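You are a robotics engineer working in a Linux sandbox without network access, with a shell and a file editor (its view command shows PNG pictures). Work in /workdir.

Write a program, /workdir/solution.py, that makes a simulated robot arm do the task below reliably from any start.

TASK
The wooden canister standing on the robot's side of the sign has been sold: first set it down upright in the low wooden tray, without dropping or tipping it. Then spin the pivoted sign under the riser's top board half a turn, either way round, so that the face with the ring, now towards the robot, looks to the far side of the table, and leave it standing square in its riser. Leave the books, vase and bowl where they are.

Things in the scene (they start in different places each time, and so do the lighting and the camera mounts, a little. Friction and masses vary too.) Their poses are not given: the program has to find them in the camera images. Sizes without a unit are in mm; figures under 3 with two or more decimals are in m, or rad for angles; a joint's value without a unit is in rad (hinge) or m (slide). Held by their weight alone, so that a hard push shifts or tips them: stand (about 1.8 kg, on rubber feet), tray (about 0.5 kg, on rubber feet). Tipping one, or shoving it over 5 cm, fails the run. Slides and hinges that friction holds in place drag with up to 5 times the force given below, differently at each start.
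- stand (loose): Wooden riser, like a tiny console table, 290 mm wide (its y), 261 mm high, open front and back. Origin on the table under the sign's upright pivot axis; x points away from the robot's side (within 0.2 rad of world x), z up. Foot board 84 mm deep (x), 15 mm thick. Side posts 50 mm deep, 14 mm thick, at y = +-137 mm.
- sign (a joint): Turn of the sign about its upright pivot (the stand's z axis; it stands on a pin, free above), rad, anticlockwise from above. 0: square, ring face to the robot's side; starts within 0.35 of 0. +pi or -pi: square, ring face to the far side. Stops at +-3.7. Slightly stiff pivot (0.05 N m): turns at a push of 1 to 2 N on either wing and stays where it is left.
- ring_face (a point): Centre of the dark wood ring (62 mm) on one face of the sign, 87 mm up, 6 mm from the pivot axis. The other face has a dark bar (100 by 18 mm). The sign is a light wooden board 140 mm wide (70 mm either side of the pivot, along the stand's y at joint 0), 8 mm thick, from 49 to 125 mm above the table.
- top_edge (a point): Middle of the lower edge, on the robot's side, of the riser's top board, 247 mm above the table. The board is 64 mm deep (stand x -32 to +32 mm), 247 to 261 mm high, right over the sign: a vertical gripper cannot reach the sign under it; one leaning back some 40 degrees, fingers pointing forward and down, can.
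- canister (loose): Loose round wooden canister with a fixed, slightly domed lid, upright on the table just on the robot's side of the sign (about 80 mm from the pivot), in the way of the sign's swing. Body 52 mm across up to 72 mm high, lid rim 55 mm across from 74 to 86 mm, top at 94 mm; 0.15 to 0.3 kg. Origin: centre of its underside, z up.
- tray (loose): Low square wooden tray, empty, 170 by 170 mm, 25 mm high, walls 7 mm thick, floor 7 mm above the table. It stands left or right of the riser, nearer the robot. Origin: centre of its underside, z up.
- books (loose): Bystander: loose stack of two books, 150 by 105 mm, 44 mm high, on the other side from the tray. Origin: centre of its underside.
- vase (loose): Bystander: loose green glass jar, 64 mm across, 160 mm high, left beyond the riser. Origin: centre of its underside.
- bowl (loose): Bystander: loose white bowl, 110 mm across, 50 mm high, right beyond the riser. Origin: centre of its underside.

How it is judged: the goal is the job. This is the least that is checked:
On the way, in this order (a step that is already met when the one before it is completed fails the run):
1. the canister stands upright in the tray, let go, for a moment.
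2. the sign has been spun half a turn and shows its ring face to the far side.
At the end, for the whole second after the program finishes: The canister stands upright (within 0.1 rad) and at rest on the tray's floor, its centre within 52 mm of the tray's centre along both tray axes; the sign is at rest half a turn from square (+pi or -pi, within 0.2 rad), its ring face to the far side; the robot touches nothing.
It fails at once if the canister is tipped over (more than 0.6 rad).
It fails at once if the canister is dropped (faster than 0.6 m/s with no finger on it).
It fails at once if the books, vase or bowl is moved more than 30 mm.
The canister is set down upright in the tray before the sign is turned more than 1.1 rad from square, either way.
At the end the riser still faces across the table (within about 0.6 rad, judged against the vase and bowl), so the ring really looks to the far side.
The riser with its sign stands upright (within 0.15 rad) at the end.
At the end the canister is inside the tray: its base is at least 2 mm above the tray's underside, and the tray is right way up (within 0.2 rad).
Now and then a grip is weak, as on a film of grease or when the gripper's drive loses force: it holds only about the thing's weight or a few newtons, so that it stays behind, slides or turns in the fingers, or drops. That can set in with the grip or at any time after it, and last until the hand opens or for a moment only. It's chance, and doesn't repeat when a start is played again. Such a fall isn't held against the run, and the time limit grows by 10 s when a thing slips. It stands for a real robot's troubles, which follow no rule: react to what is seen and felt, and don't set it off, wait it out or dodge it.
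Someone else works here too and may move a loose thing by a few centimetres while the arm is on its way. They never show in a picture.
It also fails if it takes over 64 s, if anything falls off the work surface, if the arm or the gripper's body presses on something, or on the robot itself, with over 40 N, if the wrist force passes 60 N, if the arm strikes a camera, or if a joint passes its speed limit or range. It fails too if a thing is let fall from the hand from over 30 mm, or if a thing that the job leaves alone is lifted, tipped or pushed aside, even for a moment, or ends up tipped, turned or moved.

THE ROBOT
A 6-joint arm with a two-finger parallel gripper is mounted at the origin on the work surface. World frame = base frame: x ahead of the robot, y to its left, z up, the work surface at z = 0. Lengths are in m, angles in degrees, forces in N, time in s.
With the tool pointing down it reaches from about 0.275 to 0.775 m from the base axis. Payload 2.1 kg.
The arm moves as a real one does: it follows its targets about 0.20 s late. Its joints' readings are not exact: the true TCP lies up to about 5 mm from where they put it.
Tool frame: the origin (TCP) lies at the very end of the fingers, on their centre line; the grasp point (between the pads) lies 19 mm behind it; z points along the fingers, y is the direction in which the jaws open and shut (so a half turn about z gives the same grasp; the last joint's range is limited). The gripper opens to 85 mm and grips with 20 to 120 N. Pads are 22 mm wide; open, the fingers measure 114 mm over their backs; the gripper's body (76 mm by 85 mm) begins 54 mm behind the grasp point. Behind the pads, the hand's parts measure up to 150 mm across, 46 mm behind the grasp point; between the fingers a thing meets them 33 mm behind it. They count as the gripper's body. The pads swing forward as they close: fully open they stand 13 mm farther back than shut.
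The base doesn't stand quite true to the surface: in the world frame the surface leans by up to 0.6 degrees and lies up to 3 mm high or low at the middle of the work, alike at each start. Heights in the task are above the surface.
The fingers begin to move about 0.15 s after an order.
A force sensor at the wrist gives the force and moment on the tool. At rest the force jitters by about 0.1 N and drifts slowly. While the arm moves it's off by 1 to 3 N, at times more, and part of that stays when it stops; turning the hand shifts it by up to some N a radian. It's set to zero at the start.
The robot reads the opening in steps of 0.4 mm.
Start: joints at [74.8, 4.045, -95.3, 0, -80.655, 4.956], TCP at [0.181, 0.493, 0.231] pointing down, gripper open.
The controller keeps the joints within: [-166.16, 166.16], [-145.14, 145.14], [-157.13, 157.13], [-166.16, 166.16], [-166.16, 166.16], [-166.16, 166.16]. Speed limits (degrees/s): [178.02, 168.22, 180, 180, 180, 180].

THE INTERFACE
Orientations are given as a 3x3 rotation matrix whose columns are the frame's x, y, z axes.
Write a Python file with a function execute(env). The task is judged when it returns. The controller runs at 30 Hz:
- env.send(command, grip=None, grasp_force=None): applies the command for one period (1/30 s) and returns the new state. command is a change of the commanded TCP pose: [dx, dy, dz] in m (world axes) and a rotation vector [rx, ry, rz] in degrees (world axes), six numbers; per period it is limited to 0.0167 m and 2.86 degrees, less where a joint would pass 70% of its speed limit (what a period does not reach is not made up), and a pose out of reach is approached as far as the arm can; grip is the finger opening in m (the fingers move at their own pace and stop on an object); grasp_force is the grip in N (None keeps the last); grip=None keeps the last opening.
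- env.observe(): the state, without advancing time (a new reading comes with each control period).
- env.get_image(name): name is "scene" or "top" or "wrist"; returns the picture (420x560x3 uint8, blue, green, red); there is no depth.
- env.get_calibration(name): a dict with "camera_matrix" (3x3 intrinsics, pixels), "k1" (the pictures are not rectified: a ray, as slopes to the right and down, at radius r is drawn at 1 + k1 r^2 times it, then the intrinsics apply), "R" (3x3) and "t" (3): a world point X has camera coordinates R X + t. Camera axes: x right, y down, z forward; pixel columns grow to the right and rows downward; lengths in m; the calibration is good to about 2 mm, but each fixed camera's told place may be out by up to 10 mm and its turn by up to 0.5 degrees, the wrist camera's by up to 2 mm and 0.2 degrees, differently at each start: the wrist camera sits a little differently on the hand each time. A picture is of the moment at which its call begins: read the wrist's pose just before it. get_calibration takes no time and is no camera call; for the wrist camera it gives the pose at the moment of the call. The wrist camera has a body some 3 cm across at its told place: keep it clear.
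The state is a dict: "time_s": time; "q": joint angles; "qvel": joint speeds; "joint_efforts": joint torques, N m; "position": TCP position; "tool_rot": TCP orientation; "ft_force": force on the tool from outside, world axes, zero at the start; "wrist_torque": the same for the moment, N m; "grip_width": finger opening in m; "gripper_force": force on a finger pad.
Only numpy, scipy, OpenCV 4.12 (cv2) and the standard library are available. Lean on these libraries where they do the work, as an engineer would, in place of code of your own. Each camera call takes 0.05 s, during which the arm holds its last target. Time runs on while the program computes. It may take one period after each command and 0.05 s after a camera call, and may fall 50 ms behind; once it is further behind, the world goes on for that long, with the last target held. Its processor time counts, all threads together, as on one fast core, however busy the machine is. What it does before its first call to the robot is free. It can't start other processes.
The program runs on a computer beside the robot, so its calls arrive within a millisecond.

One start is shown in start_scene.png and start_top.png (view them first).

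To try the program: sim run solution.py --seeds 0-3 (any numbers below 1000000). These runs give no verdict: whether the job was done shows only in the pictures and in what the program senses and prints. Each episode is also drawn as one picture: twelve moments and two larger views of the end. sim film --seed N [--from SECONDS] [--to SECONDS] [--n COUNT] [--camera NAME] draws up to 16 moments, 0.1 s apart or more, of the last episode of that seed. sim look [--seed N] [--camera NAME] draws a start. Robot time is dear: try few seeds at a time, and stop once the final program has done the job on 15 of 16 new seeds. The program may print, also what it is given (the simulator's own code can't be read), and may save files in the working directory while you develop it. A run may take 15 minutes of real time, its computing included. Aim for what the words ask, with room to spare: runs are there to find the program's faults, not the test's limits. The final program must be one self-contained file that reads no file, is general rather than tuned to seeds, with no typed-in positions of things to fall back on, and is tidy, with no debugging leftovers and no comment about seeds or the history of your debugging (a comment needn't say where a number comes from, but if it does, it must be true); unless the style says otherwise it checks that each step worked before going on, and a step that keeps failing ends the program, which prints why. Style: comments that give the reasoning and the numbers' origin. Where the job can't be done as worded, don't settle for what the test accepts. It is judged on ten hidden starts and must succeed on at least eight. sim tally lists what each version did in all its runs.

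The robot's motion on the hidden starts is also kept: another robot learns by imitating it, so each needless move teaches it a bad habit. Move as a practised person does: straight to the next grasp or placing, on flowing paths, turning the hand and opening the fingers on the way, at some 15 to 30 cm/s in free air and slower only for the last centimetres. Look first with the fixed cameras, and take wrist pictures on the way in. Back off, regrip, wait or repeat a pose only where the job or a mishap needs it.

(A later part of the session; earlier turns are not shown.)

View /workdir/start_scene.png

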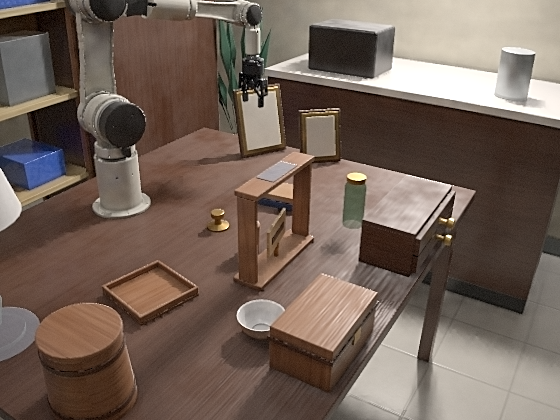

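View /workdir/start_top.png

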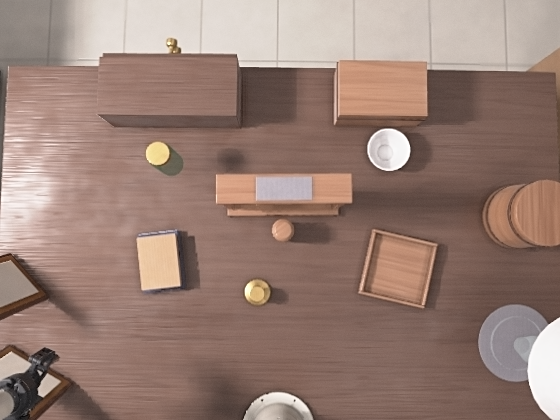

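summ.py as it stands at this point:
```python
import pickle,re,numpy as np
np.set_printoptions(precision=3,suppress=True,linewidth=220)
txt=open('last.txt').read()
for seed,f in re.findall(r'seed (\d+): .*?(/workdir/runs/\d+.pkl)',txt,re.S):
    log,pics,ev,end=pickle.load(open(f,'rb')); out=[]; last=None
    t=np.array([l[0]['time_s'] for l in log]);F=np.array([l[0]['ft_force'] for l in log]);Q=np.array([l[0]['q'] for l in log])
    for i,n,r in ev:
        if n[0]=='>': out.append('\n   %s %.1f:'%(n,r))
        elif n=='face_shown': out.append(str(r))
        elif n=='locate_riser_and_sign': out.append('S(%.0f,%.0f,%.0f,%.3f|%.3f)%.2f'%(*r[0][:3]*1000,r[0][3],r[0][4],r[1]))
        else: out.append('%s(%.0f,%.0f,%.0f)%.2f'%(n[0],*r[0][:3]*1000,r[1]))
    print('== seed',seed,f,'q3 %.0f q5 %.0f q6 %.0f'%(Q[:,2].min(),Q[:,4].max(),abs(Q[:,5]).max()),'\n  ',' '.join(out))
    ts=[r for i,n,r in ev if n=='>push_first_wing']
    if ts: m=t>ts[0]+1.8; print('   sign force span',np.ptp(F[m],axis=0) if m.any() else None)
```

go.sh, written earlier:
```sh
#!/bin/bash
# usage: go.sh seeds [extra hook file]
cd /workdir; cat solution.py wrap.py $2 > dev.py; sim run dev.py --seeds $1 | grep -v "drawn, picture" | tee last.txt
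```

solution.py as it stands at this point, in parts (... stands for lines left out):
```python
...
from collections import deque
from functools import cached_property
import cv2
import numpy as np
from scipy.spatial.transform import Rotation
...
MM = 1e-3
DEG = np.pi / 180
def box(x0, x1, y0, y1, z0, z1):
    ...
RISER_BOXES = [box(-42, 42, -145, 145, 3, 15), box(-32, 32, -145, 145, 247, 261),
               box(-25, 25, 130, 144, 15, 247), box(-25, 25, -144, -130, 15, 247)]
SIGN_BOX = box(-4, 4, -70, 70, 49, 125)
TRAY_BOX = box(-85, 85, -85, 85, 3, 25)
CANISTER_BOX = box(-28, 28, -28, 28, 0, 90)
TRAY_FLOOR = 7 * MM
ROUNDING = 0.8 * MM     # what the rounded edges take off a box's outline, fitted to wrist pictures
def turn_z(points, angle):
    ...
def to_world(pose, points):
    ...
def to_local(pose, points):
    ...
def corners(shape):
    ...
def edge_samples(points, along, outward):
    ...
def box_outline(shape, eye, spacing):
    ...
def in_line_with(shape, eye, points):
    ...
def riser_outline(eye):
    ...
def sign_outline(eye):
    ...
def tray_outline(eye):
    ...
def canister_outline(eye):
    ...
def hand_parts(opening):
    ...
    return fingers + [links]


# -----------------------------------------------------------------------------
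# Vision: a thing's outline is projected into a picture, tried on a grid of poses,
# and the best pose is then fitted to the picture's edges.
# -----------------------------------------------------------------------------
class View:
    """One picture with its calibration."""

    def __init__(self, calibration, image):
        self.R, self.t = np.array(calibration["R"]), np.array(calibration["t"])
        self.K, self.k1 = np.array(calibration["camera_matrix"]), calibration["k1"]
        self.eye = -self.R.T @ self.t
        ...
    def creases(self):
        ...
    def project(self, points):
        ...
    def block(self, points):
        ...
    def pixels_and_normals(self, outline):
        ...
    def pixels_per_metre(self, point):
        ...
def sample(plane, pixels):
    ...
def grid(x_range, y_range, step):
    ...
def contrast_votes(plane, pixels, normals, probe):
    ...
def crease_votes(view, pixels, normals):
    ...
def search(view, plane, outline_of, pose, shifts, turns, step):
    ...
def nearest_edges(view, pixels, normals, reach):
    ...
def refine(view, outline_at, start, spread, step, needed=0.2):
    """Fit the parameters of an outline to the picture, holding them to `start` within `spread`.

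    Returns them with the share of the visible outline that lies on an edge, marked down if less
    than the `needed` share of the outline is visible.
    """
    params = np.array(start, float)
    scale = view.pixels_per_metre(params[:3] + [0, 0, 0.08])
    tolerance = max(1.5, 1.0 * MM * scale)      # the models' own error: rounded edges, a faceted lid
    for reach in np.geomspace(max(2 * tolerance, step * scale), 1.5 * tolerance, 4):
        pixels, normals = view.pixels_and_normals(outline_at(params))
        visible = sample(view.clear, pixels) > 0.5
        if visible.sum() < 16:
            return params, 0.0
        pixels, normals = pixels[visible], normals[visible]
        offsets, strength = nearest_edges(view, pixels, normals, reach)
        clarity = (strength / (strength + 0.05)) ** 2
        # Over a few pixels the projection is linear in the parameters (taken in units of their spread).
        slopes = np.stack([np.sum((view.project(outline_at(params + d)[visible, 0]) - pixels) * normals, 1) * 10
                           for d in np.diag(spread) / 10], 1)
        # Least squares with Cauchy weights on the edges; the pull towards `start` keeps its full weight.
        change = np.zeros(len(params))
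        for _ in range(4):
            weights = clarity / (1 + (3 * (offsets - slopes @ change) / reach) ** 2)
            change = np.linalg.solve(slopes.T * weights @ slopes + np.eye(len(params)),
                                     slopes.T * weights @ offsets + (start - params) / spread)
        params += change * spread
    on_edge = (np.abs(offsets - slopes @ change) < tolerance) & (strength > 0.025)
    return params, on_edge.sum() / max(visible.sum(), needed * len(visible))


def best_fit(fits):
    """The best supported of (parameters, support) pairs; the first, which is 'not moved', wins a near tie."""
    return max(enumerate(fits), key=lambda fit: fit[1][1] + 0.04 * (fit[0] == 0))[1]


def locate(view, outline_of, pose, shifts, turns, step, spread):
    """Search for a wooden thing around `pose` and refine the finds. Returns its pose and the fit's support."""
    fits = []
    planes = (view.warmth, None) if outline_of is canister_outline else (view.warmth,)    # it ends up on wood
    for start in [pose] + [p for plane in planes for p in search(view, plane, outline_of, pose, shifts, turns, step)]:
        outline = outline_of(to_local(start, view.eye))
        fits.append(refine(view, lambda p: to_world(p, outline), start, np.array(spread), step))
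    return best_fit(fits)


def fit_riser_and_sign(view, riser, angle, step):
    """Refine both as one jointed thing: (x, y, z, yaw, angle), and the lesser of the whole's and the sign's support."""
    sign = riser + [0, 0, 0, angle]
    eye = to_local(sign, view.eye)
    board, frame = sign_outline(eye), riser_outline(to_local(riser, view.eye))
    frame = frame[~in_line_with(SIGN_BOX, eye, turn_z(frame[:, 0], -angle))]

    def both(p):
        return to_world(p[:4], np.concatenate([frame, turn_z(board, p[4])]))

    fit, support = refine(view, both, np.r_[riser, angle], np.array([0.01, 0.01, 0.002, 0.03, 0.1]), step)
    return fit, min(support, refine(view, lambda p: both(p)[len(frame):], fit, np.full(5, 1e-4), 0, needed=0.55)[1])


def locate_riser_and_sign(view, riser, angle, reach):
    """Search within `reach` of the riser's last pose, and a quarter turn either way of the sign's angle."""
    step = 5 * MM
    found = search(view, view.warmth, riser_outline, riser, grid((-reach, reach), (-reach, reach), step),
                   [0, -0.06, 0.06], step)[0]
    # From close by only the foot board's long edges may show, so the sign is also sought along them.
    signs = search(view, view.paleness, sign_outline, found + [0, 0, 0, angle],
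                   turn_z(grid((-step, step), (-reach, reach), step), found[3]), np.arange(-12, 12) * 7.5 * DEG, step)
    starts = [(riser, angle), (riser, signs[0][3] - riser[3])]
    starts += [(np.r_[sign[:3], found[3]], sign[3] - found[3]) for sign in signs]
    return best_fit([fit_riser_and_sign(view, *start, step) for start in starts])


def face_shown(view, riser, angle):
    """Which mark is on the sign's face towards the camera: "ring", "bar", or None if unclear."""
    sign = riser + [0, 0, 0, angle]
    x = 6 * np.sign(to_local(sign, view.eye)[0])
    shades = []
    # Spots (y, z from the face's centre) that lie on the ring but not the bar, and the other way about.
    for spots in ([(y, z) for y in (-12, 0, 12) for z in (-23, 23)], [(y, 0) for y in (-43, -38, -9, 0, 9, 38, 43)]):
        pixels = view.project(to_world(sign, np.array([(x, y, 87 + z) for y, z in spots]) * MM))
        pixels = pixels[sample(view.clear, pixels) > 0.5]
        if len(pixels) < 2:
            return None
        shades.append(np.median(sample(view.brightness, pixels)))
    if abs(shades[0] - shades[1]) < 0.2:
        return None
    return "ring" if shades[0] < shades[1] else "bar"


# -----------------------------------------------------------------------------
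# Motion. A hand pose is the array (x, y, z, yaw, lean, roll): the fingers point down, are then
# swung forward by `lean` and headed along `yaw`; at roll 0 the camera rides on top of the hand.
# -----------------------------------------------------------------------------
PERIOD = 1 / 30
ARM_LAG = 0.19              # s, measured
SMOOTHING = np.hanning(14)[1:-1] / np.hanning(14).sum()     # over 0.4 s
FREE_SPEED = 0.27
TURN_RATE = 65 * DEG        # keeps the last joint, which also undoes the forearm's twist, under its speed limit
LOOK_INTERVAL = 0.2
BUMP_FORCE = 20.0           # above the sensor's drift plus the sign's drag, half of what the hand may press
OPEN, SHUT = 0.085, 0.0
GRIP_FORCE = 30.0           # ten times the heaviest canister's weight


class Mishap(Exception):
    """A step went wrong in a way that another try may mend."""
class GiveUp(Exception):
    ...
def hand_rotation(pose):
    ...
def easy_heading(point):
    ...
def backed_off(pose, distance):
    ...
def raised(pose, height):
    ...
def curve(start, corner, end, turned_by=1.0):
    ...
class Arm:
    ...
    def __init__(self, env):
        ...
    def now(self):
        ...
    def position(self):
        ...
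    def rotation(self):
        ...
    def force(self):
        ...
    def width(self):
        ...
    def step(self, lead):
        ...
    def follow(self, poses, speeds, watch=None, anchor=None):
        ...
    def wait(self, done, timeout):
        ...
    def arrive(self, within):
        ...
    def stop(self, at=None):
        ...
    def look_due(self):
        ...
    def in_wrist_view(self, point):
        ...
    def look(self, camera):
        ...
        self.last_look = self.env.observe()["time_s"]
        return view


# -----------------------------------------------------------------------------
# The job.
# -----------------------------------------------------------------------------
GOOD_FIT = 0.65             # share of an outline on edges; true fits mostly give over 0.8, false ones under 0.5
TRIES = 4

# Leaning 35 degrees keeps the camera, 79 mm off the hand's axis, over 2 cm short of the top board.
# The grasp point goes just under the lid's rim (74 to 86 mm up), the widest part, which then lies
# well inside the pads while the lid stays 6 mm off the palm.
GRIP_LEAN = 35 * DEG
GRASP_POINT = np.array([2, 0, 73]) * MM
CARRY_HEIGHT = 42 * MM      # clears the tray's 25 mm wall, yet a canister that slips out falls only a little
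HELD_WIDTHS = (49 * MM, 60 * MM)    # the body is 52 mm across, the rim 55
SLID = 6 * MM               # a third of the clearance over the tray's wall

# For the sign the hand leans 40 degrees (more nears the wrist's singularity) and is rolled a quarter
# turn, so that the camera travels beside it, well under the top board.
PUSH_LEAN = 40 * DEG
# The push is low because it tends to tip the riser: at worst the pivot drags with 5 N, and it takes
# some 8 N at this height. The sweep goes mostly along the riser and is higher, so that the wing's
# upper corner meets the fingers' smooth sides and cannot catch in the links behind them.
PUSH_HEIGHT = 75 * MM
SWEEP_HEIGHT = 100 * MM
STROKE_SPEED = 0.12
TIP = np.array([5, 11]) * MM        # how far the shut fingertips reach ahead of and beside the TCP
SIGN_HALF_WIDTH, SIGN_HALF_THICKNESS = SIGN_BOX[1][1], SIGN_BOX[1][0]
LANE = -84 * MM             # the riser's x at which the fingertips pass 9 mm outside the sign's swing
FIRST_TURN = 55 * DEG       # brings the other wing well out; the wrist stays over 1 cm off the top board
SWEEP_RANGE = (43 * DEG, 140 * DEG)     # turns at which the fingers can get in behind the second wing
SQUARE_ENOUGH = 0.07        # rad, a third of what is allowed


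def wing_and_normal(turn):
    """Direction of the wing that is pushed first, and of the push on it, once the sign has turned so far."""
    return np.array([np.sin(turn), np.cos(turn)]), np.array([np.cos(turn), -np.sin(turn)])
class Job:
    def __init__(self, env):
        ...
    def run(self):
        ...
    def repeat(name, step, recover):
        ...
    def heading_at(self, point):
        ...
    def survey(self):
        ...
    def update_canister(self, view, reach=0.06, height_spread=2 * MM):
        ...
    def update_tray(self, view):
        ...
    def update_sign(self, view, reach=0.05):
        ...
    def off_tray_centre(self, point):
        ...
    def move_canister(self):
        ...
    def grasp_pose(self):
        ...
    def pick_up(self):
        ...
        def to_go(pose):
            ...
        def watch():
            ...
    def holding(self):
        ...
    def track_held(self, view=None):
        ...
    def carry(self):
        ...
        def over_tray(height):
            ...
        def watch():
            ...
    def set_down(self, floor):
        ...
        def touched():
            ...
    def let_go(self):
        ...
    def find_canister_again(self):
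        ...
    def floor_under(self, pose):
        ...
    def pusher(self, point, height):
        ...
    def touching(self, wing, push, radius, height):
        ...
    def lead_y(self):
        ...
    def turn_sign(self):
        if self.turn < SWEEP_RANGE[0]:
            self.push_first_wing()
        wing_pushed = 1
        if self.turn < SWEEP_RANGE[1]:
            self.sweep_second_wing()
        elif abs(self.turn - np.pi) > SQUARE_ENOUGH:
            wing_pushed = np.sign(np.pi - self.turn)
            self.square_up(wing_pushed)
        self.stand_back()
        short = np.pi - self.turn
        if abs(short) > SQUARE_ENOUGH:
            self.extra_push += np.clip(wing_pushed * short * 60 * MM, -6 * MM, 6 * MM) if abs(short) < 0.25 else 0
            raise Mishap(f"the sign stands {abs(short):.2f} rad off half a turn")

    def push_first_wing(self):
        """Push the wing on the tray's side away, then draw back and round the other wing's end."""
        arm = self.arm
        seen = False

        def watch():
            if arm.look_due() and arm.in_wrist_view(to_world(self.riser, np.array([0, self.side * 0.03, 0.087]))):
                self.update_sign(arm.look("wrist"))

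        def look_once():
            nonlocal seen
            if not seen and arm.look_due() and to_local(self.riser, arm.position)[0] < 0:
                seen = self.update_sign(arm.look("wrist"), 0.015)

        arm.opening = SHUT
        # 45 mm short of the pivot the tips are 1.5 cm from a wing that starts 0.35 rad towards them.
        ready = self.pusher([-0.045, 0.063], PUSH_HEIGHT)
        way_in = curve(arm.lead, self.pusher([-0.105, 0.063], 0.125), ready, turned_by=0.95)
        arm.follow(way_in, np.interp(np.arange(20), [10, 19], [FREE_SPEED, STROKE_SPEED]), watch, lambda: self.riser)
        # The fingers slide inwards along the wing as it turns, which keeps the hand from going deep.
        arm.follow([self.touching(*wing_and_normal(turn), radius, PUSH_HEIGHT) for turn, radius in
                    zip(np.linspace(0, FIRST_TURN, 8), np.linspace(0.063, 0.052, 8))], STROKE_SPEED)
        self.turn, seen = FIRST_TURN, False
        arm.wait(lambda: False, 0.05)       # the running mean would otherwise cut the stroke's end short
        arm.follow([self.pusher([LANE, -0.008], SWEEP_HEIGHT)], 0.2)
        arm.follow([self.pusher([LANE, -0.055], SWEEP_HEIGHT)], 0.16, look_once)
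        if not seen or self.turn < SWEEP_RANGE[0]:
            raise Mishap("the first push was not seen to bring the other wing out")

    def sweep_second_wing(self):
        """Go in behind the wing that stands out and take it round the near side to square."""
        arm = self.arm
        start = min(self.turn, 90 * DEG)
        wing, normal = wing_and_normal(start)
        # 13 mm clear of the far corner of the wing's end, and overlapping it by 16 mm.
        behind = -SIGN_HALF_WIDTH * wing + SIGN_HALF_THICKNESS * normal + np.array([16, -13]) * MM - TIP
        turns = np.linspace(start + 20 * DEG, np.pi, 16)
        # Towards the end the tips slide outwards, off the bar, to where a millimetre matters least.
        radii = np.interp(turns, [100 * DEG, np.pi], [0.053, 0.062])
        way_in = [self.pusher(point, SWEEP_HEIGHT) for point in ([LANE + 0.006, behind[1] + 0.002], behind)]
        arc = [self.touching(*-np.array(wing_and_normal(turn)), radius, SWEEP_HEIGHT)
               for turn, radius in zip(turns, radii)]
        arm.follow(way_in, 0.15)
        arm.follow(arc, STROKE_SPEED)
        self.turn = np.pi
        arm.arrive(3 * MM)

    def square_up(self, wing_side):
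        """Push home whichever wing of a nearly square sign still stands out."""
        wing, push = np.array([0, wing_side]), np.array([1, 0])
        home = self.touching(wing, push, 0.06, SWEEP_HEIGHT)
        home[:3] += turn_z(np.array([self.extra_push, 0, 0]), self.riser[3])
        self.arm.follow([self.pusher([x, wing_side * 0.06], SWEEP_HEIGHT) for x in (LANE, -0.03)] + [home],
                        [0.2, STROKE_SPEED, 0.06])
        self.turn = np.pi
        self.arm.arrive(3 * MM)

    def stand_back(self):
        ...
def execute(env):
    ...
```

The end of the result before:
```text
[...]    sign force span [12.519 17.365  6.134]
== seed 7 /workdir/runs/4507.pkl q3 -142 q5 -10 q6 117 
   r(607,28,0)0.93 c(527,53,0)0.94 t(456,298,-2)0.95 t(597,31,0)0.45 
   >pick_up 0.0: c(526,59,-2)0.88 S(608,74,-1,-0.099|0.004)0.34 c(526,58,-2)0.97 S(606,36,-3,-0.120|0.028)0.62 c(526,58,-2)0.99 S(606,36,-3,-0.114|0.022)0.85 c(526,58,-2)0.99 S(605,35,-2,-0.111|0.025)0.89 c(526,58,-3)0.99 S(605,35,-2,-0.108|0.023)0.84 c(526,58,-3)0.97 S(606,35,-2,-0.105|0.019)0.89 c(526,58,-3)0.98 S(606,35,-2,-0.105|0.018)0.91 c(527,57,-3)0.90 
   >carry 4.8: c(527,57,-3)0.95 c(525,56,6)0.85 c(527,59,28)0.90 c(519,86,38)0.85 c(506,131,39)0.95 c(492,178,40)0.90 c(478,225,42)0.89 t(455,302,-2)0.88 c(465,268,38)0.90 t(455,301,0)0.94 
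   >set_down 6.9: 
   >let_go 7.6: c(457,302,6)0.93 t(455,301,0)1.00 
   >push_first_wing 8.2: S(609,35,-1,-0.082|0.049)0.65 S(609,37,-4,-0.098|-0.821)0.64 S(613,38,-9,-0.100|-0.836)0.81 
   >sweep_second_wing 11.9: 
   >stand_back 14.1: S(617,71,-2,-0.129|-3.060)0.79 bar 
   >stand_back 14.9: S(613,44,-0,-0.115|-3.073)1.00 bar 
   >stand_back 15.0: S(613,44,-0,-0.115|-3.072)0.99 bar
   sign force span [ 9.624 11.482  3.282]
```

```bash
cd /workdir; cat > tr.py <<'E'
import pickle,sys,numpy as np,solution as S
np.set_printoptions(precision=1,suppress=True,linewidth=200)
log,pics,ev,end=pickle.load(open(sys.argv[1],'rb'))
t0=[r for i,n,r in ev if n=='>push_first_wing'][0]+1.9
fits=[r for i,n,r in ev if n=='locate_riser_and_sign' and r[1]>.65 and pics[i][3]['time_s']<t0]
R=fits[-1][0][:4]; side=np.sign([l[0]['position'][1] for l in log if l[0]['time_s']>t0-1.9][0]); m=np.array([1,side,1])
for k,(s,c,g) in enumerate(log):
    if s['time_s']>t0 and k%int(sys.argv[2])==0:
        z=np.array(s['tool_rot'])[:,2]
        print('%.2f'%s['time_s'],S.to_local(R,s['position'])*1000*m,S.turn_z(s['ft_force'],-R[3])*m,'skew %.0f'%(side*np.degrees(np.arctan2(z[1],z[0])-R[3])),round(s['gripper_force'],1))
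E
python3 tr.py runs/5506.pkl 2 | head -66;echo;  python3 tr.py runs/4507.pkl 2 | head -66; sim film --seed 6 --from 11.3 --to 14.3 --n 16 --camera scene
```

```text
10.64 [-83.8  82.5 100.3] [0.8 0.9 1.5] skew 5 0.0
10.71 [-78.7  78.2  97.1] [1.  1.  0.8] skew 4 0.0
10.78 [-72.6  74.2  94.4] [0.2 0.5 0.7] skew 3 0.0
10.84 [-65.6  70.6  91. ] [ 0.1 -0.3  1. ] skew 2 0.0
10.91 [-58.7  68.   86.6] [-0.3 -0.1  1.4] skew 2 0.0
10.97 [-51.8  66.3  82.3] [-0.5  0.1  0.8] skew 1 0.0
11.04 [-44.9  65.3  79.1] [-0.7 -0.5  1.3] skew 1 0.0
11.11 [-37.5  64.9  77.2] [-0.5 -0.2  1.2] skew 1 0.0
11.18 [-29.9  64.5  76.3] [-0.1  0.1  0.8] skew 1 0.0
11.24 [-21.9  64.2  76. ] [-0.7 -0.   0.6] skew 1 0.0
11.31 [-14.   63.7  75.9] [-0.  -0.1  0.4] skew 1 0.0
11.38 [-6.2 62.8 75.8] [-1.7  0.8  0.6] skew 1 0.6
11.44 [ 1.3 61.3 75.6] [-1.8  1.2  0.8] skew 1 0.6
11.51 [ 8.8 59.  75.6] [-1.4  1.6  1.1] skew 1 0.7
11.57 [15.9 55.9 75.6] [-0.8  2.1  0.5] skew 0 0.7
11.64 [22.  52.2 75.5] [-0.5  1.8  1.1] skew -0 0.7
11.71 [26.1 48.4 75.3] [0.6 1.6 1.2] skew -0 0.7
11.78 [26.7 44.9 75.2] [0.4 1.8 0.6] skew -1 0.7
11.84 [23.5 41.2 75.7] [1.1 0.3 0.4] skew -1 0.1
11.91 [16.6 37.1 77.2] [0.3 0.1 0.5] skew -2 0.0
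11.97 [ 7.6 32.5 79.9] [-0.6  0.3  0.8] skew -2 0.0
12.04 [-2.5 27.5 83.1] [-0.8 -0.4  0.8] skew -3 0.0
12.11 [-13.4  22.4  86.2] [-0.7 -0.2  0.8] skew -3 0.0
12.18 [-24.9  17.2  89. ] [-0.3 -0.6  0.9] skew -4 0.0
12.29 [-44.5   8.3  93.7] [-1.3  0.1  1. ] skew -5 0.0
12.36 [-52.7   4.4  96.3] [0.1 0.3 1.3] skew -5 0.0
12.43 [-61.3   0.2  97.6] [-1.2 -0.3  0.8] skew -6 0.0
12.49 [-69.4  -5.1  98.9] [-0.9 -0.2  0.6] skew -6 0.0
12.56 [-75.3 -12.  100.6] [-1.7 -0.2  0.6] skew -7 0.0
12.62 [-78.7 -20.4 102. ] [-0.9  0.2  0.8] skew -8 0.0
12.69 [-80.5 -29.8 102.1] [-2.3 -0.3  0.7] skew -9 0.0
12.76 [-81.7 -39.5 101.2] [-1.9 -0.1  1.2] skew -10 0.0
12.82 [-81.9 -49.  100.3] [-2.3 -0.9  0.5] skew -11 0.0
12.89 [-80.  -57.8 100.5] [-2.5 -0.8  0.5] skew -12 0.0
12.96 [-75.7 -65.1 101.4] [-1.7 -0.6  0.5] skew -13 0.0
13.03 [-69.6 -70.2 102. ] [-1.8 -0.5  0.1] skew -13 0.0
13.09 [-62.2 -73.4 102.1] [-1.5 -0.7  0.9] skew -13 0.0
13.16 [-54.2 -75.1 101.7] [-1.5 -1.1  0.4] skew -13 0.0
13.22 [-47.1 -75.3 101. ] [-1.2 -0.6  0.3] skew -13 0.0
13.29 [-41.9 -73.5 100.2] [-1.1 -0.7  0.3] skew -13 0.0
13.36 [-39.  -69.5  99.9] [-1.4 -0.8  0.4] skew -12 0.0
13.43 [-37.9 -63.7 100.3] [-11.4 -14.9  -0.3] skew -12 7.1
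13.49 [-37.9 -57.  100.9] [-4.9 -6.1 -4.4] skew -11 2.7
13.56 [-38.8 -49.7 101.2] [-4.4 -5.  -2.6] skew -10 2.3
13.62 [-40.6 -42.3 101.5] [-5.2 -4.9 -1.5] skew -10 2.3
13.69 [-43.1 -35.1 101.7] [-5.9 -4.3 -0.5] skew -9 2.2
13.76 [-45.9 -27.9 102.1] [-2.8 -2.3 -0.2] skew -8 0.9
13.82 [-48.3 -20.6 102.8] [-0.7 -1.2 -0.1] skew -8 0.4
13.89 [-50.3 -13.  103.4] [-0.6 -1.2  0.2] skew -7 0.4
13.96 [-52.   -5.3 103.5] [-0.4 -1.5 -0.1] skew -6 0.4
14.03 [-52.9   2.5 103.5] [-0.4 -1.5 -0. ] skew -5 0.5
14.09 [-53.   10.3 103.2] [-0.6 -1.7  0.7] skew -5 0.5
14.16 [-52.6  18.1 102.7] [-0.4 -2.1  1.4] skew -4 0.5
14.22 [-50.5  25.4 102.6] [-0.6 -1.3  0.5] skew -3 0.5
14.29 [-47.2  32.5 102.6] [-0.9 -1.8  0.9] skew -2 0.5
14.36 [-43.   38.9 102.4] [-0.8 -1.1  1.1] skew -1 0.5
14.43 [-38.   44.8 102.3] [-1.5 -1.7  1. ] skew -1 0.5
14.49 [-32.3  49.9 102.1] [-0.8 -1.5  1.6] skew -0 0.5
14.56 [-26.3  54.3 102. ] [-1.2 -0.8  1.7] skew 0 0.5
14.62 [-20.6  57.8 101.6] [-1.  -1.   0.9] skew 0 0.5
14.69 [-16.   60.1 101.3] [-0.6 -0.9  1.5] skew 1 0.5
14.76 [-12.9  61.5 101.1] [-0.8 -1.1  1.2] skew 1 0.4
14.82 [-11.2  62.1 101.3] [-1.2 -1.2  0.5] skew 1 0.4
14.89 [-10.3  62.4 101.6] [-1.4 -1.1 -0. ] skew 1 0.4
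14.96 [ -9.9  62.5 102. ] [-1.5 -0.7 -0.1] skew 1 0.5
15.03 [ -9.8  62.6 102.3] [-1.4 -0.7 -0.2] skew 1 0.4

10.16 [-72.9  72.   92.5] [-4.9 -5.2 -1.6] skew 16 0.0
10.22 [-66.4  69.4  89.3] [-5.  -4.  -1.9] skew 16 0.0
10.29 [-59.6  67.2  85.3] [-5.4 -4.  -1.8] skew 16 0.0
10.36 [-52.7  65.4  81.3] [-5.5 -4.7 -2.3] skew 16 0.0
10.43 [-45.4  64.1  78.3] [-4.9 -4.7 -1.9] skew 16 0.0
10.49 [-37.6  63.4  76.6] [-4.8 -4.9 -2.1] skew 16 0.0
10.56 [-29.7  63.1  76. ] [-5.1 -4.6 -1.1] skew 16 0.0
10.62 [-21.7  63.   75.7] [-5.4 -4.8 -1.3] skew 16 0.0
10.69 [-13.6  62.7  75.8] [-5.6 -4.3 -1.7] skew 16 0.0
10.76 [-5.8 62.  75.7] [-7.6 -2.1 -1.4] skew 16 1.3
10.82 [ 1.9 60.7 75.7] [-6.8 -1.4 -1.2] skew 16 1.3
10.89 [ 9.3 58.4 75.6] [-6.9 -1.  -2. ] skew 16 1.4
10.96 [16.3 55.3 75.6] [-5.7 -0.7 -2.6] skew 16 1.4
11.03 [22.3 51.7 75.5] [-4.7 -0.8 -2.2] skew 16 1.4
11.09 [26.2 48.1 75.5] [-4.2 -1.  -2.4] skew 16 1.4
11.16 [26.9 44.6 75.4] [-4.  -0.7 -2.7] skew 15 1.4
11.22 [23.6 41.  75.8] [-4.4 -2.  -2.4] skew 15 1.0
11.29 [16.5 36.7 77. ] [-4.6 -4.9 -2.3] skew 15 0.0
11.36 [ 7.3 32.1 79.5] [-4.8 -4.2 -1.8] skew 15 0.0
11.43 [-2.9 27.3 82.6] [-4.7 -4.6 -2. ] skew 15 0.0
11.49 [-13.8  22.3  85.7] [-4.7 -4.2 -1.9] skew 14 0.0
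11.56 [-25.3  17.2  88.5] [-5.1 -4.8 -1.8] skew 14 0.0
11.68 [-44.8   8.6  93.3] [-5.6 -5.1 -1.7] skew 14 0.0
11.74 [-53.    4.9  95.9] [-5.2 -5.  -1.6] skew 14 0.0
11.81 [-61.6   0.6  97.2] [-5.  -4.6 -2.4] skew 14 0.0
11.93 [-74.4  -9.7  99.7] [-4.9 -4.6 -1.8] skew 13 0.0
11.99 [-78.2 -15.8 101.3] [-5.1 -4.  -1.7] skew 12 0.0
12.06 [-80.2 -22.2 101.7] [-5.2 -3.8 -2.1] skew 12 0.0
12.12 [-81.5 -30.4 100.9] [-5.2 -4.1 -1.3] skew 11 0.0
12.19 [-81.9 -39.6  99.6] [-5.3 -4.1 -1.5] skew 10 0.0
12.26 [-80.8 -48.5  98.1] [-5.6 -4.3 -1.6] skew 9 0.0
12.32 [-77.8 -56.   96.3] [-5.9 -4.3 -2. ] skew 8 0.0
12.39 [-72.5 -61.6  94.4] [-5.9 -4.2 -1.7] skew 7 0.0
12.46 [-65.6 -65.4  92.7] [-5.7 -4.7 -1.9] skew 7 0.0
12.53 [-58.  -67.6  91.3] [-5.4 -4.8 -2.1] skew 7 0.0
12.59 [-50.8 -68.1  90.1] [-5.1 -4.5 -2.7] skew 6 0.0
12.66 [-45.3 -66.9  89.3] [-5.1 -4.3 -2.2] skew 6 0.0
12.72 [-41.9 -63.4  89. ] [-5.1 -4.7 -1.8] skew 7 0.0
12.79 [-40.5 -57.7  89.3] [-11.6 -12.2  -1.3] skew 7 3.8
12.86 [-40.4 -50.8  89.5] [-8.2 -9.4 -4.3] skew 8 2.3
12.93 [-40.9 -43.3  89.7] [-7.9 -8.4 -3.8] skew 9 1.9
12.99 [-41.7 -35.6  90.3] [-7.6 -8.1 -2.3] skew 10 1.7
13.06 [-43.5 -28.   90.7] [-7.  -7.8 -2.3] skew 10 1.3
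13.12 [-45.7 -20.3  91.2] [-5.6 -6.8 -3.6] skew 11 1.0
13.19 [-47.6 -12.5  91.8] [-3.9 -7.1 -4.4] skew 12 1.2
13.26 [-49.   -4.7  92.3] [-3.2 -6.9 -3.5] skew 13 1.2
13.32 [-50.    3.   92.5] [-2.7 -7.8 -2.7] skew 13 1.2
13.39 [-50.2  10.6  92.4] [-4.2 -8.1 -2.1] skew 14 1.2
13.46 [-49.2  18.2  92.3] [-3.8 -7.6 -2.1] skew 14 1.1
13.53 [-47.3  25.6  92.2] [-4.8 -7.9 -2.1] skew 15 1.1
13.59 [-44.4  32.7  92. ] [-4.8 -7.8 -2.4] skew 15 1.1
13.66 [-40.5  39.4  91.9] [-5.7 -8.  -2. ] skew 15 1.1
13.72 [-35.9  45.5  91.7] [-5.9 -7.8 -2.1] skew 15 1.1
13.79 [-30.4  50.9  91.5] [-5.8 -7.5 -1.3] skew 15 1.1
13.86 [-24.6  55.6  91.4] [-6.3 -7.2 -1.9] skew 15 1.1
13.93 [-18.9  59.3  91.1] [-6.3 -7.3 -2. ] skew 15 1.1
13.99 [-14.2  61.9  90.9] [-6.7 -7.  -1.6] skew 15 1.3
14.06 [-11.   63.4  90.6] [-6.9 -7.1 -1.4] skew 15 1.2
14.12 [-9.2 64.1 90.6] [-7.2 -6.9 -1.8] skew 15 1.2
14.19 [-8.3 64.5 90.9] [-7.3 -7.  -2.8] skew 15 1.2
14.26 [-7.8 64.7 91.2] [-7.7 -6.4 -3.7] skew 15 1.2
14.32 [-7.7 65.  91.4] [-7.5 -6.4 -3.8] skew 15 1.2
14.39 [-8.3 65.3 92. ] [-4.8 -4.7 -2.1] skew 15 0.1
14.46 [-11.3  65.7  92.9] [-4.  -4.8 -2.2] skew 15 0.0
14.53 [-17.9  65.6  93.7] [-4.6 -4.4 -2.9] skew 15 0.0
14.59 [-26.7  65.8  95.6] [-4.  -4.3 -2.2] skew 15 0.0
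picture: /workdir/pics/part_1_6.png
```

```bash
cd /workdir; python3 - <<'E'
s=open('solution.py').read()
def rep(a,b):
    global s
    assert a in s,a
    s=s.replace(a,b)
a=s.index("def best_fit("); b=s.index("def face_shown")
s=s[:a]+'''def best_fit(fits):
    """The first of the (parameters, support) pairs that leaves no doubt, else the best supported.

    They come from a generator, cheapest first, so a thing that has not moved costs no search.
    """
    tried = []
    for fit in fits:
        if fit[1] > SURE_FIT:
            return fit
        tried.append(fit)
    return max(tried, key=lambda fit: fit[1])


def locate(view, outline_of, pose, shifts, turns, step, spread):
    """Find a wooden thing at or around `pose`. Returns its pose and the fit's support."""
    def starts():
        yield pose
        yield from search(view, view.warmth, outline_of, pose, shifts, turns, step)
        if outline_of is canister_outline:      # the one thing that may stand on wood
            yield from search(view, None, outline_of, pose, shifts, turns, step)

    def fit(start):
        outline = outline_of(to_local(start, view.eye))
        return refine(view, lambda p: to_world(p, outline), start, np.array(spread), step)

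    return best_fit(map(fit, starts()))


def locate_riser_and_sign(view, riser, angle, reach):
    """Find the riser within `reach` of its last pose, and the sign within a quarter turn of its last angle.

    Returns (x, y, z, yaw, angle) and the lesser of the whole outline's and the sign's own support.
    """
    step, turns = 5 * MM, np.arange(-12, 12) * 7.5 * DEG
    # A riser that has not moved is held close to its pose, which a partial view could only spoil.
    still, moved = np.array([0.003, 0.003, 0.001, 0.004, 0.1]), np.array([0.01, 0.01, 0.003, 0.03, 0.1])

    def starts():
        yield riser, angle, still
        sign = search(view, view.paleness, sign_outline, riser + [0, 0, 0, angle], np.zeros((1, 3)), turns, step)[0]
        yield riser, sign[3] - riser[3], still
        if reach:
            found = search(view, view.warmth, riser_outline, riser, grid((-reach, reach), (-reach, reach), step),
                           [0, -0.06, 0.06], step)[0]
            # From close by only the foot board's long edges may show, so the sign is also sought along them.
            along = turn_z(grid((-step, step), (-reach, reach), step), found[3])
            for sign in search(view, view.paleness, sign_outline, found + [0, 0, 0, angle], along, turns, step):
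                yield np.r_[sign[:3], found[3]], sign[3] - found[3], moved

    def fit(pose, angle, spread):
        eye = to_local(pose + [0, 0, 0, angle], view.eye)
        board, frame = sign_outline(eye), riser_outline(to_local(pose, view.eye))
        frame = frame[~in_line_with(SIGN_BOX, eye, turn_z(frame[:, 0], -angle))]

        def both(p):
            return to_world(p[:4], np.concatenate([frame, turn_z(board, p[4])]))

        found, support = refine(view, both, np.r_[pose, angle], spread, step)
        _, sign_support = refine(view, lambda p: both(p)[len(frame):], found, np.full(5, 1e-4), 0, needed=0.55)
        return found, min(support, sign_support)

    return best_fit(fit(*start) for start in starts())


'''+s[b:]
rep("clarity = (strength / (strength + 0.05)) ** 2","clarity = (strength / (strength + 0.05) / tolerance) ** 2")
rep('''GOOD_FIT = 0.65             # share of an outline on edges; true fits mostly give over 0.8, false ones under 0.5
''','')
rep('''class View:''','''# A fit's support is the share of the outline that lies on edges: mostly over 0.8 for true fits and
# under 0.55 for false ones.
GOOD_FIT, SURE_FIT = 0.65, 0.82


class View:''')
rep("LOOK_INTERVAL = 0.2\n","LOOK_INTERVAL = 0.25\n")
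rep("PUSH_HEIGHT = 75","PUSH_HEIGHT = 80")
rep("FIRST_TURN = 55 * DEG","FIRST_TURN = 63 * DEG")
rep("SWEEP_RANGE = (43","SWEEP_RANGE = (48")
rep("np.linspace(0.063, 0.052, 8)","np.linspace(0.063, 0.047, 8)")
rep("arm.wait(lambda: False, 0.05)","arm.wait(lambda: False, 0.12)")
rep('self.update_sign(arm.look("wrist"), 0.015)','self.update_sign(arm.look("wrist"), reach=0)')
a=s.index("        start = min(self.turn, 90 * DEG)"); b=s.index("        self.turn = np.pi\n        arm.arrive(3")
s=s[:a]+'''        # Up to a quarter turn the wing's end bears on the fingers' side, where friction can jam it. So the
        # fingers start 16 degrees behind it, travel with it on its own arc and slip a little outwards.
        turns = np.linspace(min(self.turn, 90 * DEG) - 16 * DEG, 90 * DEG, 7)
        beside_end = [-SIGN_HALF_WIDTH * wing + SIGN_HALF_THICKNESS * normal + [overlap, -TIP[1]]
                      for (wing, normal), overlap in zip(map(wing_and_normal, turns), np.linspace(0.014, 0.01, 7))]
        on_face = [self.touching(*-np.array(wing_and_normal(turn)), SWEEP_RADIUS, SWEEP_HEIGHT)
                   for turn in np.linspace(100 * DEG, np.pi, 9)]
        way_in = [[LANE + 0.008, beside_end[0][1] - 0.003], beside_end[0] - [0, 0.003]]
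        arm.follow([self.pusher(point, SWEEP_HEIGHT) for point in way_in], 0.15)
        arm.follow([self.pusher(point, SWEEP_HEIGHT) for point in beside_end[1:]] + on_face, STROKE_SPEED)
'''+s[b:]
rep("STROKE_SPEED = 0.12\n","SWEEP_RADIUS = 60 * MM      # the 22 mm wide tips then span the wing's outer end, where a millimetre matters least\nSTROKE_SPEED = 0.12\n")
rep("self.touching(wing, push, 0.06, SWEEP_HEIGHT)","self.touching(wing, push, SWEEP_RADIUS, SWEEP_HEIGHT)")
rep("wing_side * 0.06]","wing_side * SWEEP_RADIUS]")
rep("short * 60 * MM","short * SWEEP_RADIUS")
rep("[LANE, -0.055]","[LANE, -0.05]")
open('solution.py','w').write(s)
E
OMP_NUM_THREADS=1 python3 t3.py | grep -v slide | cut -c1-200; ./go.sh 6-7; python3 summ.py
```

```text
can 1 1/0.89 1/0.92 1/0.90 1/0.90 1/0.90 1/0.90 | 1/0.89 1/0.89 1/0.90 1/0.90 1/0.90 1/0.90 | 1/0.90 1/0.90 1/0.90 1/0.92 1/0.90 1/0.90 11ms
can 2 0/0.96 0/0.96 0/0.96 0/0.96 0/0.96 0/0.96 | 0/0.96 0/0.96 0/0.96 0/0.96 0/0.96 0/0.96 | 0/0.96 0/0.96 0/0.96 0/0.96 0/0.97 0/0.96 11ms
can 3 0/0.97 0/0.97 0/0.99 0/0.99 0/0.97 0/0.99 | 0/0.99 0/0.97 0/0.99 0/0.99 0/0.99 0/0.99 | 0/0.99 0/0.99 0/0.99 0/0.99 0/0.99 0/0.99 11ms
can 4 0/0.96 0/0.96 0/0.94 0/0.96 0/0.94 0/0.93 | 0/0.96 0/0.96 0/0.96 0/0.94 0/0.96 0/0.96 | 0/0.96 0/0.94 0/0.94 0/0.96 0/0.94 0/0.96 11ms
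can 5 1/0.95 1/0.95 1/0.95 1/0.95 1/0.93 1/0.93 | 1/0.95 1/0.95 1/0.93 1/0.95 1/0.93 1/0.93 | 1/0.95 1/0.95 1/0.93 1/0.95 1/0.93 1/0.93 10ms
can 6 1/0.95 1/0.95 1/0.95 1/0.95 1/0.95 1/0.95 | 1/0.95 79/0.54 1/0.95 1/0.95 1/0.85 1/0.95 | 1/0.95 1/0.95 1/0.90 21/0.45 1/0.95 1/0.95 14ms
intray 16 1/0.93 1/0.91 1/0.91 1/0.93 1/0.91 1/0.96 | 1/0.91 23/0.62 1/0.93 23/0.65 23/0.71 1/0.89 | 23/0.63 1/0.93 1/0.91 1/0.91 23/0.74 1/0.93 20ms
intray 17 1/0.86 1/0.89 1/0.89 1/0.90 1/0.88 1/0.89 | 1/0.92 1/0.85 1/0.89 1/0.89 1/0.92 1/0.85 | 1/0.85 1/0.92 1/0.89 1/0.90 1/0.92 1/0.89 15ms
intray 19 1/0.86 1/0.90 1/0.92 1/0.90 1/0.85 1/0.89 | 1/0.88 1/0.89 1/0.86 1/0.90 1/0.89 1/0.89 | 1/0.89 1/0.88 1/0.86 1/0.86 1/0.86 1/0.90 18ms
intray 21 2/0.92 2/0.92 2/0.95 2/0.92 2/0.95 2/0.92 | 2/0.95 2/0.95 2/0.93 2/0.92 2/0.93 2/0.95 | 2/0.92 2/0.93 2/0.97 2/0.92 2/0.92 2/0.97 13ms
intray 22 2/0.86 2/0.93 2/0.93 2/0.96 2/0.91 2/0.91 | 2/0.95 2/0.95 2/0.93 2/0.96 2/0.93 2/0.95 | 2/0.95 2/0.95 2/0.95 2/0.95 2/0.95 2/0.95 11ms
sign 1 25/0.34 62/0.37 62/0.34 43/0.31 2/0.00 39/0.34 | 48/0.31 21/0.28 21/0.00 47/0.31 19/0.23 20/0.00 | 63/0.37 40/0.09 54/0.31 41/0.00 39/0.00 48/0.37 46ms
sign 2 1/0.69 1/0.74 1/0.74 1/0.68 1/0.71 1/0.68 | 1/0.71 1/0.71 1/0.74 1/0.71 1/0.74 1/0.69 | 1/0.74 1/0.63 2/0.70 1/0.68 1/0.69 1/0.68 58ms
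sign 3 1/0.90 1/0.89 1/0.89 1/0.85 1/0.89 1/0.87 | 1/0.90 1/0.87 1/0.89 1/0.84 1/0.89 1/0.84 | 1/0.90 1/0.81 1/0.90 1/0.81 1/0.87 1/0.90 49ms
sign 4 1/0.88 1/0.90 1/0.90 1/0.91 1/0.88 1/0.89 | 0/0.92 0/0.92 0/0.91 0/0.90 1/0.90 1/0.93 | 0/0.92 0/0.91 0/0.94 0/0.91 0/0.88 0/0.91 37ms
sign 5 1/0.87 1/0.87 1/0.87 1/0.90 1/0.87 1/0.87 | 1/0.87 1/0.85 1/0.86 1/0.85 1/0.86 1/0.87 | 1/0.87 1/0.87 1/0.86 1/0.87 1/0.87 1/0.86 36ms
tray 12 2/0.94 2/1.00 2/1.00 2/1.00 0/0.88 1/0.94 | 31/0.94 31/0.94 31/0.94 19/0.83 21/0.82 8/0.94 | 21/0.88 31/0.94 31/0.84 32/0.94 31/0.94 31/0.94 7ms
tray 13 0/0.93 0/0.93 0/0.93 0/0.93 1/0.93 0/0.93 | 28/0.86 10/0.95 6/0.83 28/0.89 28/0.86 28/0.89 | 0/0.93 28/0.89 45/0.89 28/0.89 28/0.86 28/0.89 6ms
tray 14 0/1.00 0/1.00 0/1.00 0/1.00 0/1.00 0/1.00 | 0/1.00 0/1.00 11/0.88 0/1.00 26/0.88 26/0.88 | 26/0.88 26/0.88 0/1.00 0/1.00 0/1.00 26/0.88 8ms
tray 15 0/0.97 0/0.97 0/0.97 0/0.97 0/0.97 0/0.97 | 11/0.92 0/0.97 0/0.97 0/0.97 0/0.97 25/0.83 | 0/0.97 0/0.97 25/0.83 0/0.97 0/0.97 25/0.83 8ms
can 1 1/0.81 1/0.83 1/0.83 1/0.81 1/0.83 1/0.83 | 1/0.82 1/0.79 1/0.83 1/0.83 1/0.83 1/0.82 | 1/0.81 1/0.85 1/0.83 1/0.82 1/0.82 1/0.83 20ms
can 2 1/0.96 1/0.96 1/0.94 1/0.96 1/0.94 1/0.94 | 1/0.96 1/0.94 1/0.94 1/0.97 1/0.94 1/0.96 | 1/0.96 1/0.94 1/0.97 1/0.94 1/0.96 1/0.96 11ms
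can 3 0/0.97 0/0.97 0/0.97 0/0.97 0/0.97 0/0.96 | 0/0.97 0/0.97 0/0.97 0/0.97 0/0.97 0/0.97 | 0/0.97 0/0.97 0/0.97 0/0.97 0/0.97 0/0.97 10ms
can 4 0/1.00 0/1.00 0/1.00 0/1.00 0/1.00 0/1.00 | 0/1.00 0/1.00 0/1.00 0/1.00 0/1.00 0/1.00 | 0/1.00 0/1.00 0/1.00 0/1.00 0/1.00 0/1.00 10ms
can 5 1/0.95 0/0.95 1/0.93 1/0.95 0/0.95 0/0.93 | 1/0.95 0/0.93 0/0.95 1/0.93 1/0.95 1/0.93 | 1/0.95 1/0.95 1/0.93 1/0.93 1/0.95 1/0.95 11ms
can 6 2/0.90 2/0.90 2/0.90 2/0.90 5/0.65 2/0.90 | 2/0.90 2/0.90 2/0.90 71/0.40 2/0.90 70/0.47 | 70/0.44 20/0.46 2/0.90 20/0.44 90/0.49 100/0.50 25ms
intray 16 2/0.91 2/0.96 2/0.89 2/0.91 2/0.93 2/0.89 | 2/0.96 2/0.89 2/0.93 2/0.93 2/0.93 2/0.96 | 2/0.96 6/0.47 2/0.91 2/0.91 2/0.93 2/0.93 19ms
intray 17 1/0.83 1/0.82 1/0.82 1/0.83 1/0.85 1/0.82 | 1/0.83 1/0.82 1/0.82 1/0.83 1/0.83 1/0.83 | 1/0.83 1/0.83 1/0.83 1/0.83 1/0.83 1/0.83 28ms
intray 19 1/0.81 1/0.83 1/0.79 1/0.81 1/0.82 1/0.81 | 1/0.83 1/0.79 1/0.82 1/0.79 1/0.79 1/0.81 | 1/0.82 1/0.79 1/0.83 1/0.79 1/0.79 1/0.79 30ms
intray 21 1/0.83 1/0.83 1/0.83 1/0.83 1/0.85 1/0.85 | 1/0.85 1/0.85 1/0.83 1/0.85 1/0.83 1/0.85 | 1/0.83 1/0.85 1/0.85 1/0.85 1/0.83 1/0.82 25ms
intray 22 2/0.84 2/0.84 2/0.84 2/0.84 2/0.84 2/0.84 | 2/0.84 2/0.82 2/0.84 2/0.82 2/0.82 2/0.82 | 2/0.84 2/0.84 46/0.44 2/0.84 2/0.84 2/0.84 22ms
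sign 1 1/0.48 1/0.48 1/0.48 1/0.48 1/0.51 1/0.51 | 1/0.48 27/0.48 34/0.43 1/0.48 1/0.48 34/0.48 | 13/0.45 1/0.45 1/0.48 1/0.45 14/0.48 1/0.48 54ms
sign 2 1/0.94 1/0.96 1/0.96 1/0.97 1/0.96 1/0.97 | 1/0.94 1/0.94 1/0.94 1/0.94 1/0.97 1/0.97 | 1/0.97 1/0.94 1/0.94 1/0.94 1/0.97 1/0.94 37ms
sign 3 1/0.90 1/0.90 1/0.88 1/0.92 1/0.90 1/0.94 | 1/0.92 1/0.92 1/0.92 1/0.90 1/0.92 1/0.92 | 1/0.92 1/0.92 1/0.92 1/0.92 1/0.92 1/0.92 39ms
sign 4 1/0.93 1/0.93 1/0.91 1/0.91 1/0.93 1/0.89 | 1/0.91 1/0.91 1/0.91 1/0.91 1/0.91 1/0.91 | 1/0.91 1/0.91 1/0.91 1/0.91 1/0.91 1/0.91 38ms
sign 5 1/0.96 1/0.95 1/0.95 1/0.96 1/0.96 1/0.96 | 1/0.89 1/0.89 1/0.91 1/0.89 1/0.89 1/0.89 | 1/0.89 1/0.91 1/0.89 1/0.91 1/0.91 1/0.90 39ms
tray 12 3/0.00 3/0.00 3/0.00 3/0.00 3/0.00 3/0.00 | 20/0.00 20/0.00 20/0.00 20/0.00 20/0.00 20/0.00 | 40/0.00 40/0.00 40/0.00 40/0.00 40/0.00 40/0.00 8ms
tray 13 3/0.00 3/0.00 3/0.00 3/0.00 3/0.00 3/0.00 | 20/0.00 20/0.00 20/0.00 20/0.00 20/0.00 20/0.00 | 40/0.00 40/0.00 40/0.00 40/0.00 40/0.00 40/0.00 10ms
tray 14 2/1.00 2/1.00 2/1.00 2/1.00 2/1.00 2/1.00 | 2/1.00 17/0.88 2/1.00 2/1.00 2/1.00 17/0.88 | 2/1.00 2/1.00 2/1.00 2/1.00 2/1.00 2/1.00 8ms
tray 15 2/0.97 2/0.97 2/0.97 2/0.97 2/0.97 2/0.97 | 23/0.82 10/0.88 2/0.97 7/0.96 2/0.97 23/0.82 | 2/0.97 2/0.97 2/0.97 2/0.97 2/0.97 2/0.97 8ms
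sign 8 1/0.83 1/0.92 1/0.86 1/0.86 1/0.85 1/0.92 | 1/0.92 3/0.51 1/0.92 1/0.92 18/0.40 1/0.92 | 3/0.49 1/0.92 43/0.45 81/0.45 1/0.92 1/0.92 51ms
sign 9 32/0.56 34/0.66 34/0.66 1/0.56 1/0.56 77/0.54 | 5/0.58 30/0.64 34/0.66 5/0.58 2/0.88 32/0.56 | 77/0.54 4/0.60 32/0.56 32/0.56 33/0.56 32/0.56 62ms
sign 10 1/0.62 26/0.59 0/0.57 2/0.60 26/0.59 28/0.61 | 24/0.62 24/0.63 24/0.62 28/0.61 22/0.64 24/0.63 | 6/0.51 28/0.59 9/0.40 28/0.61 1/0.62 24/0.62 55ms
(array([ 0.6186, -0.0226,  0.0014, -0.0367,  2.8431]), np.float64(0.9583333333333334))
seed 6: ran (16.43 s, 0.25 s of it while the program computed)
  peaks (forces smoothed over 0.04 s; joint_speed as a share of its limit): {'wrist_N': 16.9, 'joint_speed': 0.37}
  printed:
    The canister stands in the tray and the sign shows its ring to the far side.
    /workdir/runs/7808.pkl
seed 7: ran (17.17 s, 0.28 s of it while the program computed)
  peaks (forces smoothed over 0.04 s; joint_speed as a share of its limit): {'wrist_N': 22.84, 'joint_speed': 0.37}
  printed:
    While trying to turn the sign: the first push was not seen to bring the other wing out.
    The canister stands in the tray and the sign shows its ring to the far side.
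    /workdir/runs/6807.pkl
2 run
== seed 6 /workdir/runs/7808.pkl q3 -147 q5 -12 q6 92 
   r(600,-17,0)0.99 c(524,-7,0)1.00 t(583,-25,-0)0.40 t(409,-295,-1)1.00 
   >pick_up 0.0: c(525,-1,-0)0.85 S(599,-9,0,-0.041|-0.044)0.51 c(524,-1,-1)0.93 S(599,-9,-1,-0.043|-0.036)0.91 c(524,-2,-2)0.99 S(599,-10,-1,-0.043|-0.030)0.96 c(525,-2,-2)0.96 S(600,-10,-1,-0.043|-0.037)0.93 c(526,-4,-2)0.90 
   >carry 4.2: c(525,-4,-2)0.90 c(524,-4,21)0.90 c(515,-30,38)0.95 c(491,-88,40)0.95 c(467,-148,41)0.95 c(443,-208,42)0.86 t(410,-286,-1)0.94 c(421,-264,40)0.85 t(409,-287,-1)0.94 
   >set_down 6.5: 
   >let_go 7.3: c(410,-287,4)0.91 t(409,-287,-2)0.95 
   >push_first_wing 8.0: S(599,-10,-1,-0.030|-0.037)0.74 S(601,-10,0,-0.031|0.957)0.82 
   >sweep_second_wing 11.8: 
   >stand_back 14.2: S(599,-9,1,-0.033|3.117)0.91 bar
   sign force span [3.565 4.952 2.778]
== seed 7 /workdir/runs/6807.pkl q3 -142 q5 -11 q6 118 
   r(607,28,0)0.92 c(527,53,0)0.94 t(456,299,-2)0.95 t(597,31,0)0.41 
   >pick_up 0.0: c(526,59,-1)0.86 S(612,98,-1,-0.072|-0.058)0.34 c(526,58,-2)0.97 S(606,36,-2,-0.118|0.025)0.77 c(526,58,-2)0.97 S(605,35,-2,-0.114|0.027)0.91 c(526,58,-3)0.90 S(605,35,-2,-0.111|0.023)0.85 c(527,58,-3)0.95 
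   >carry 4.0: c(526,58,-2)0.95 c(526,58,21)0.90 c(519,85,38)0.85 c(502,145,40)0.95 c(483,208,41)0.85 t(455,302,-1)1.00 c(466,267,38)0.95 t(455,301,-1)0.94 
   >set_down 6.0: 
   >let_go 6.7: c(458,303,6)0.93 t(455,301,-0)0.85 
   >push_first_wing 7.3: S(606,36,-1,-0.110|0.003)0.74 S(607,36,-1,-0.111|-1.121)0.43 
   >stand_back 11.1: S(605,35,-1,-0.108|-0.952)0.70 ring 
   >sweep_second_wing 12.0: 
   >stand_back 15.0: S(606,35,-0,-0.107|-3.075)0.97 bar
   sign force span [4.808 7.643 3.82 ]
```

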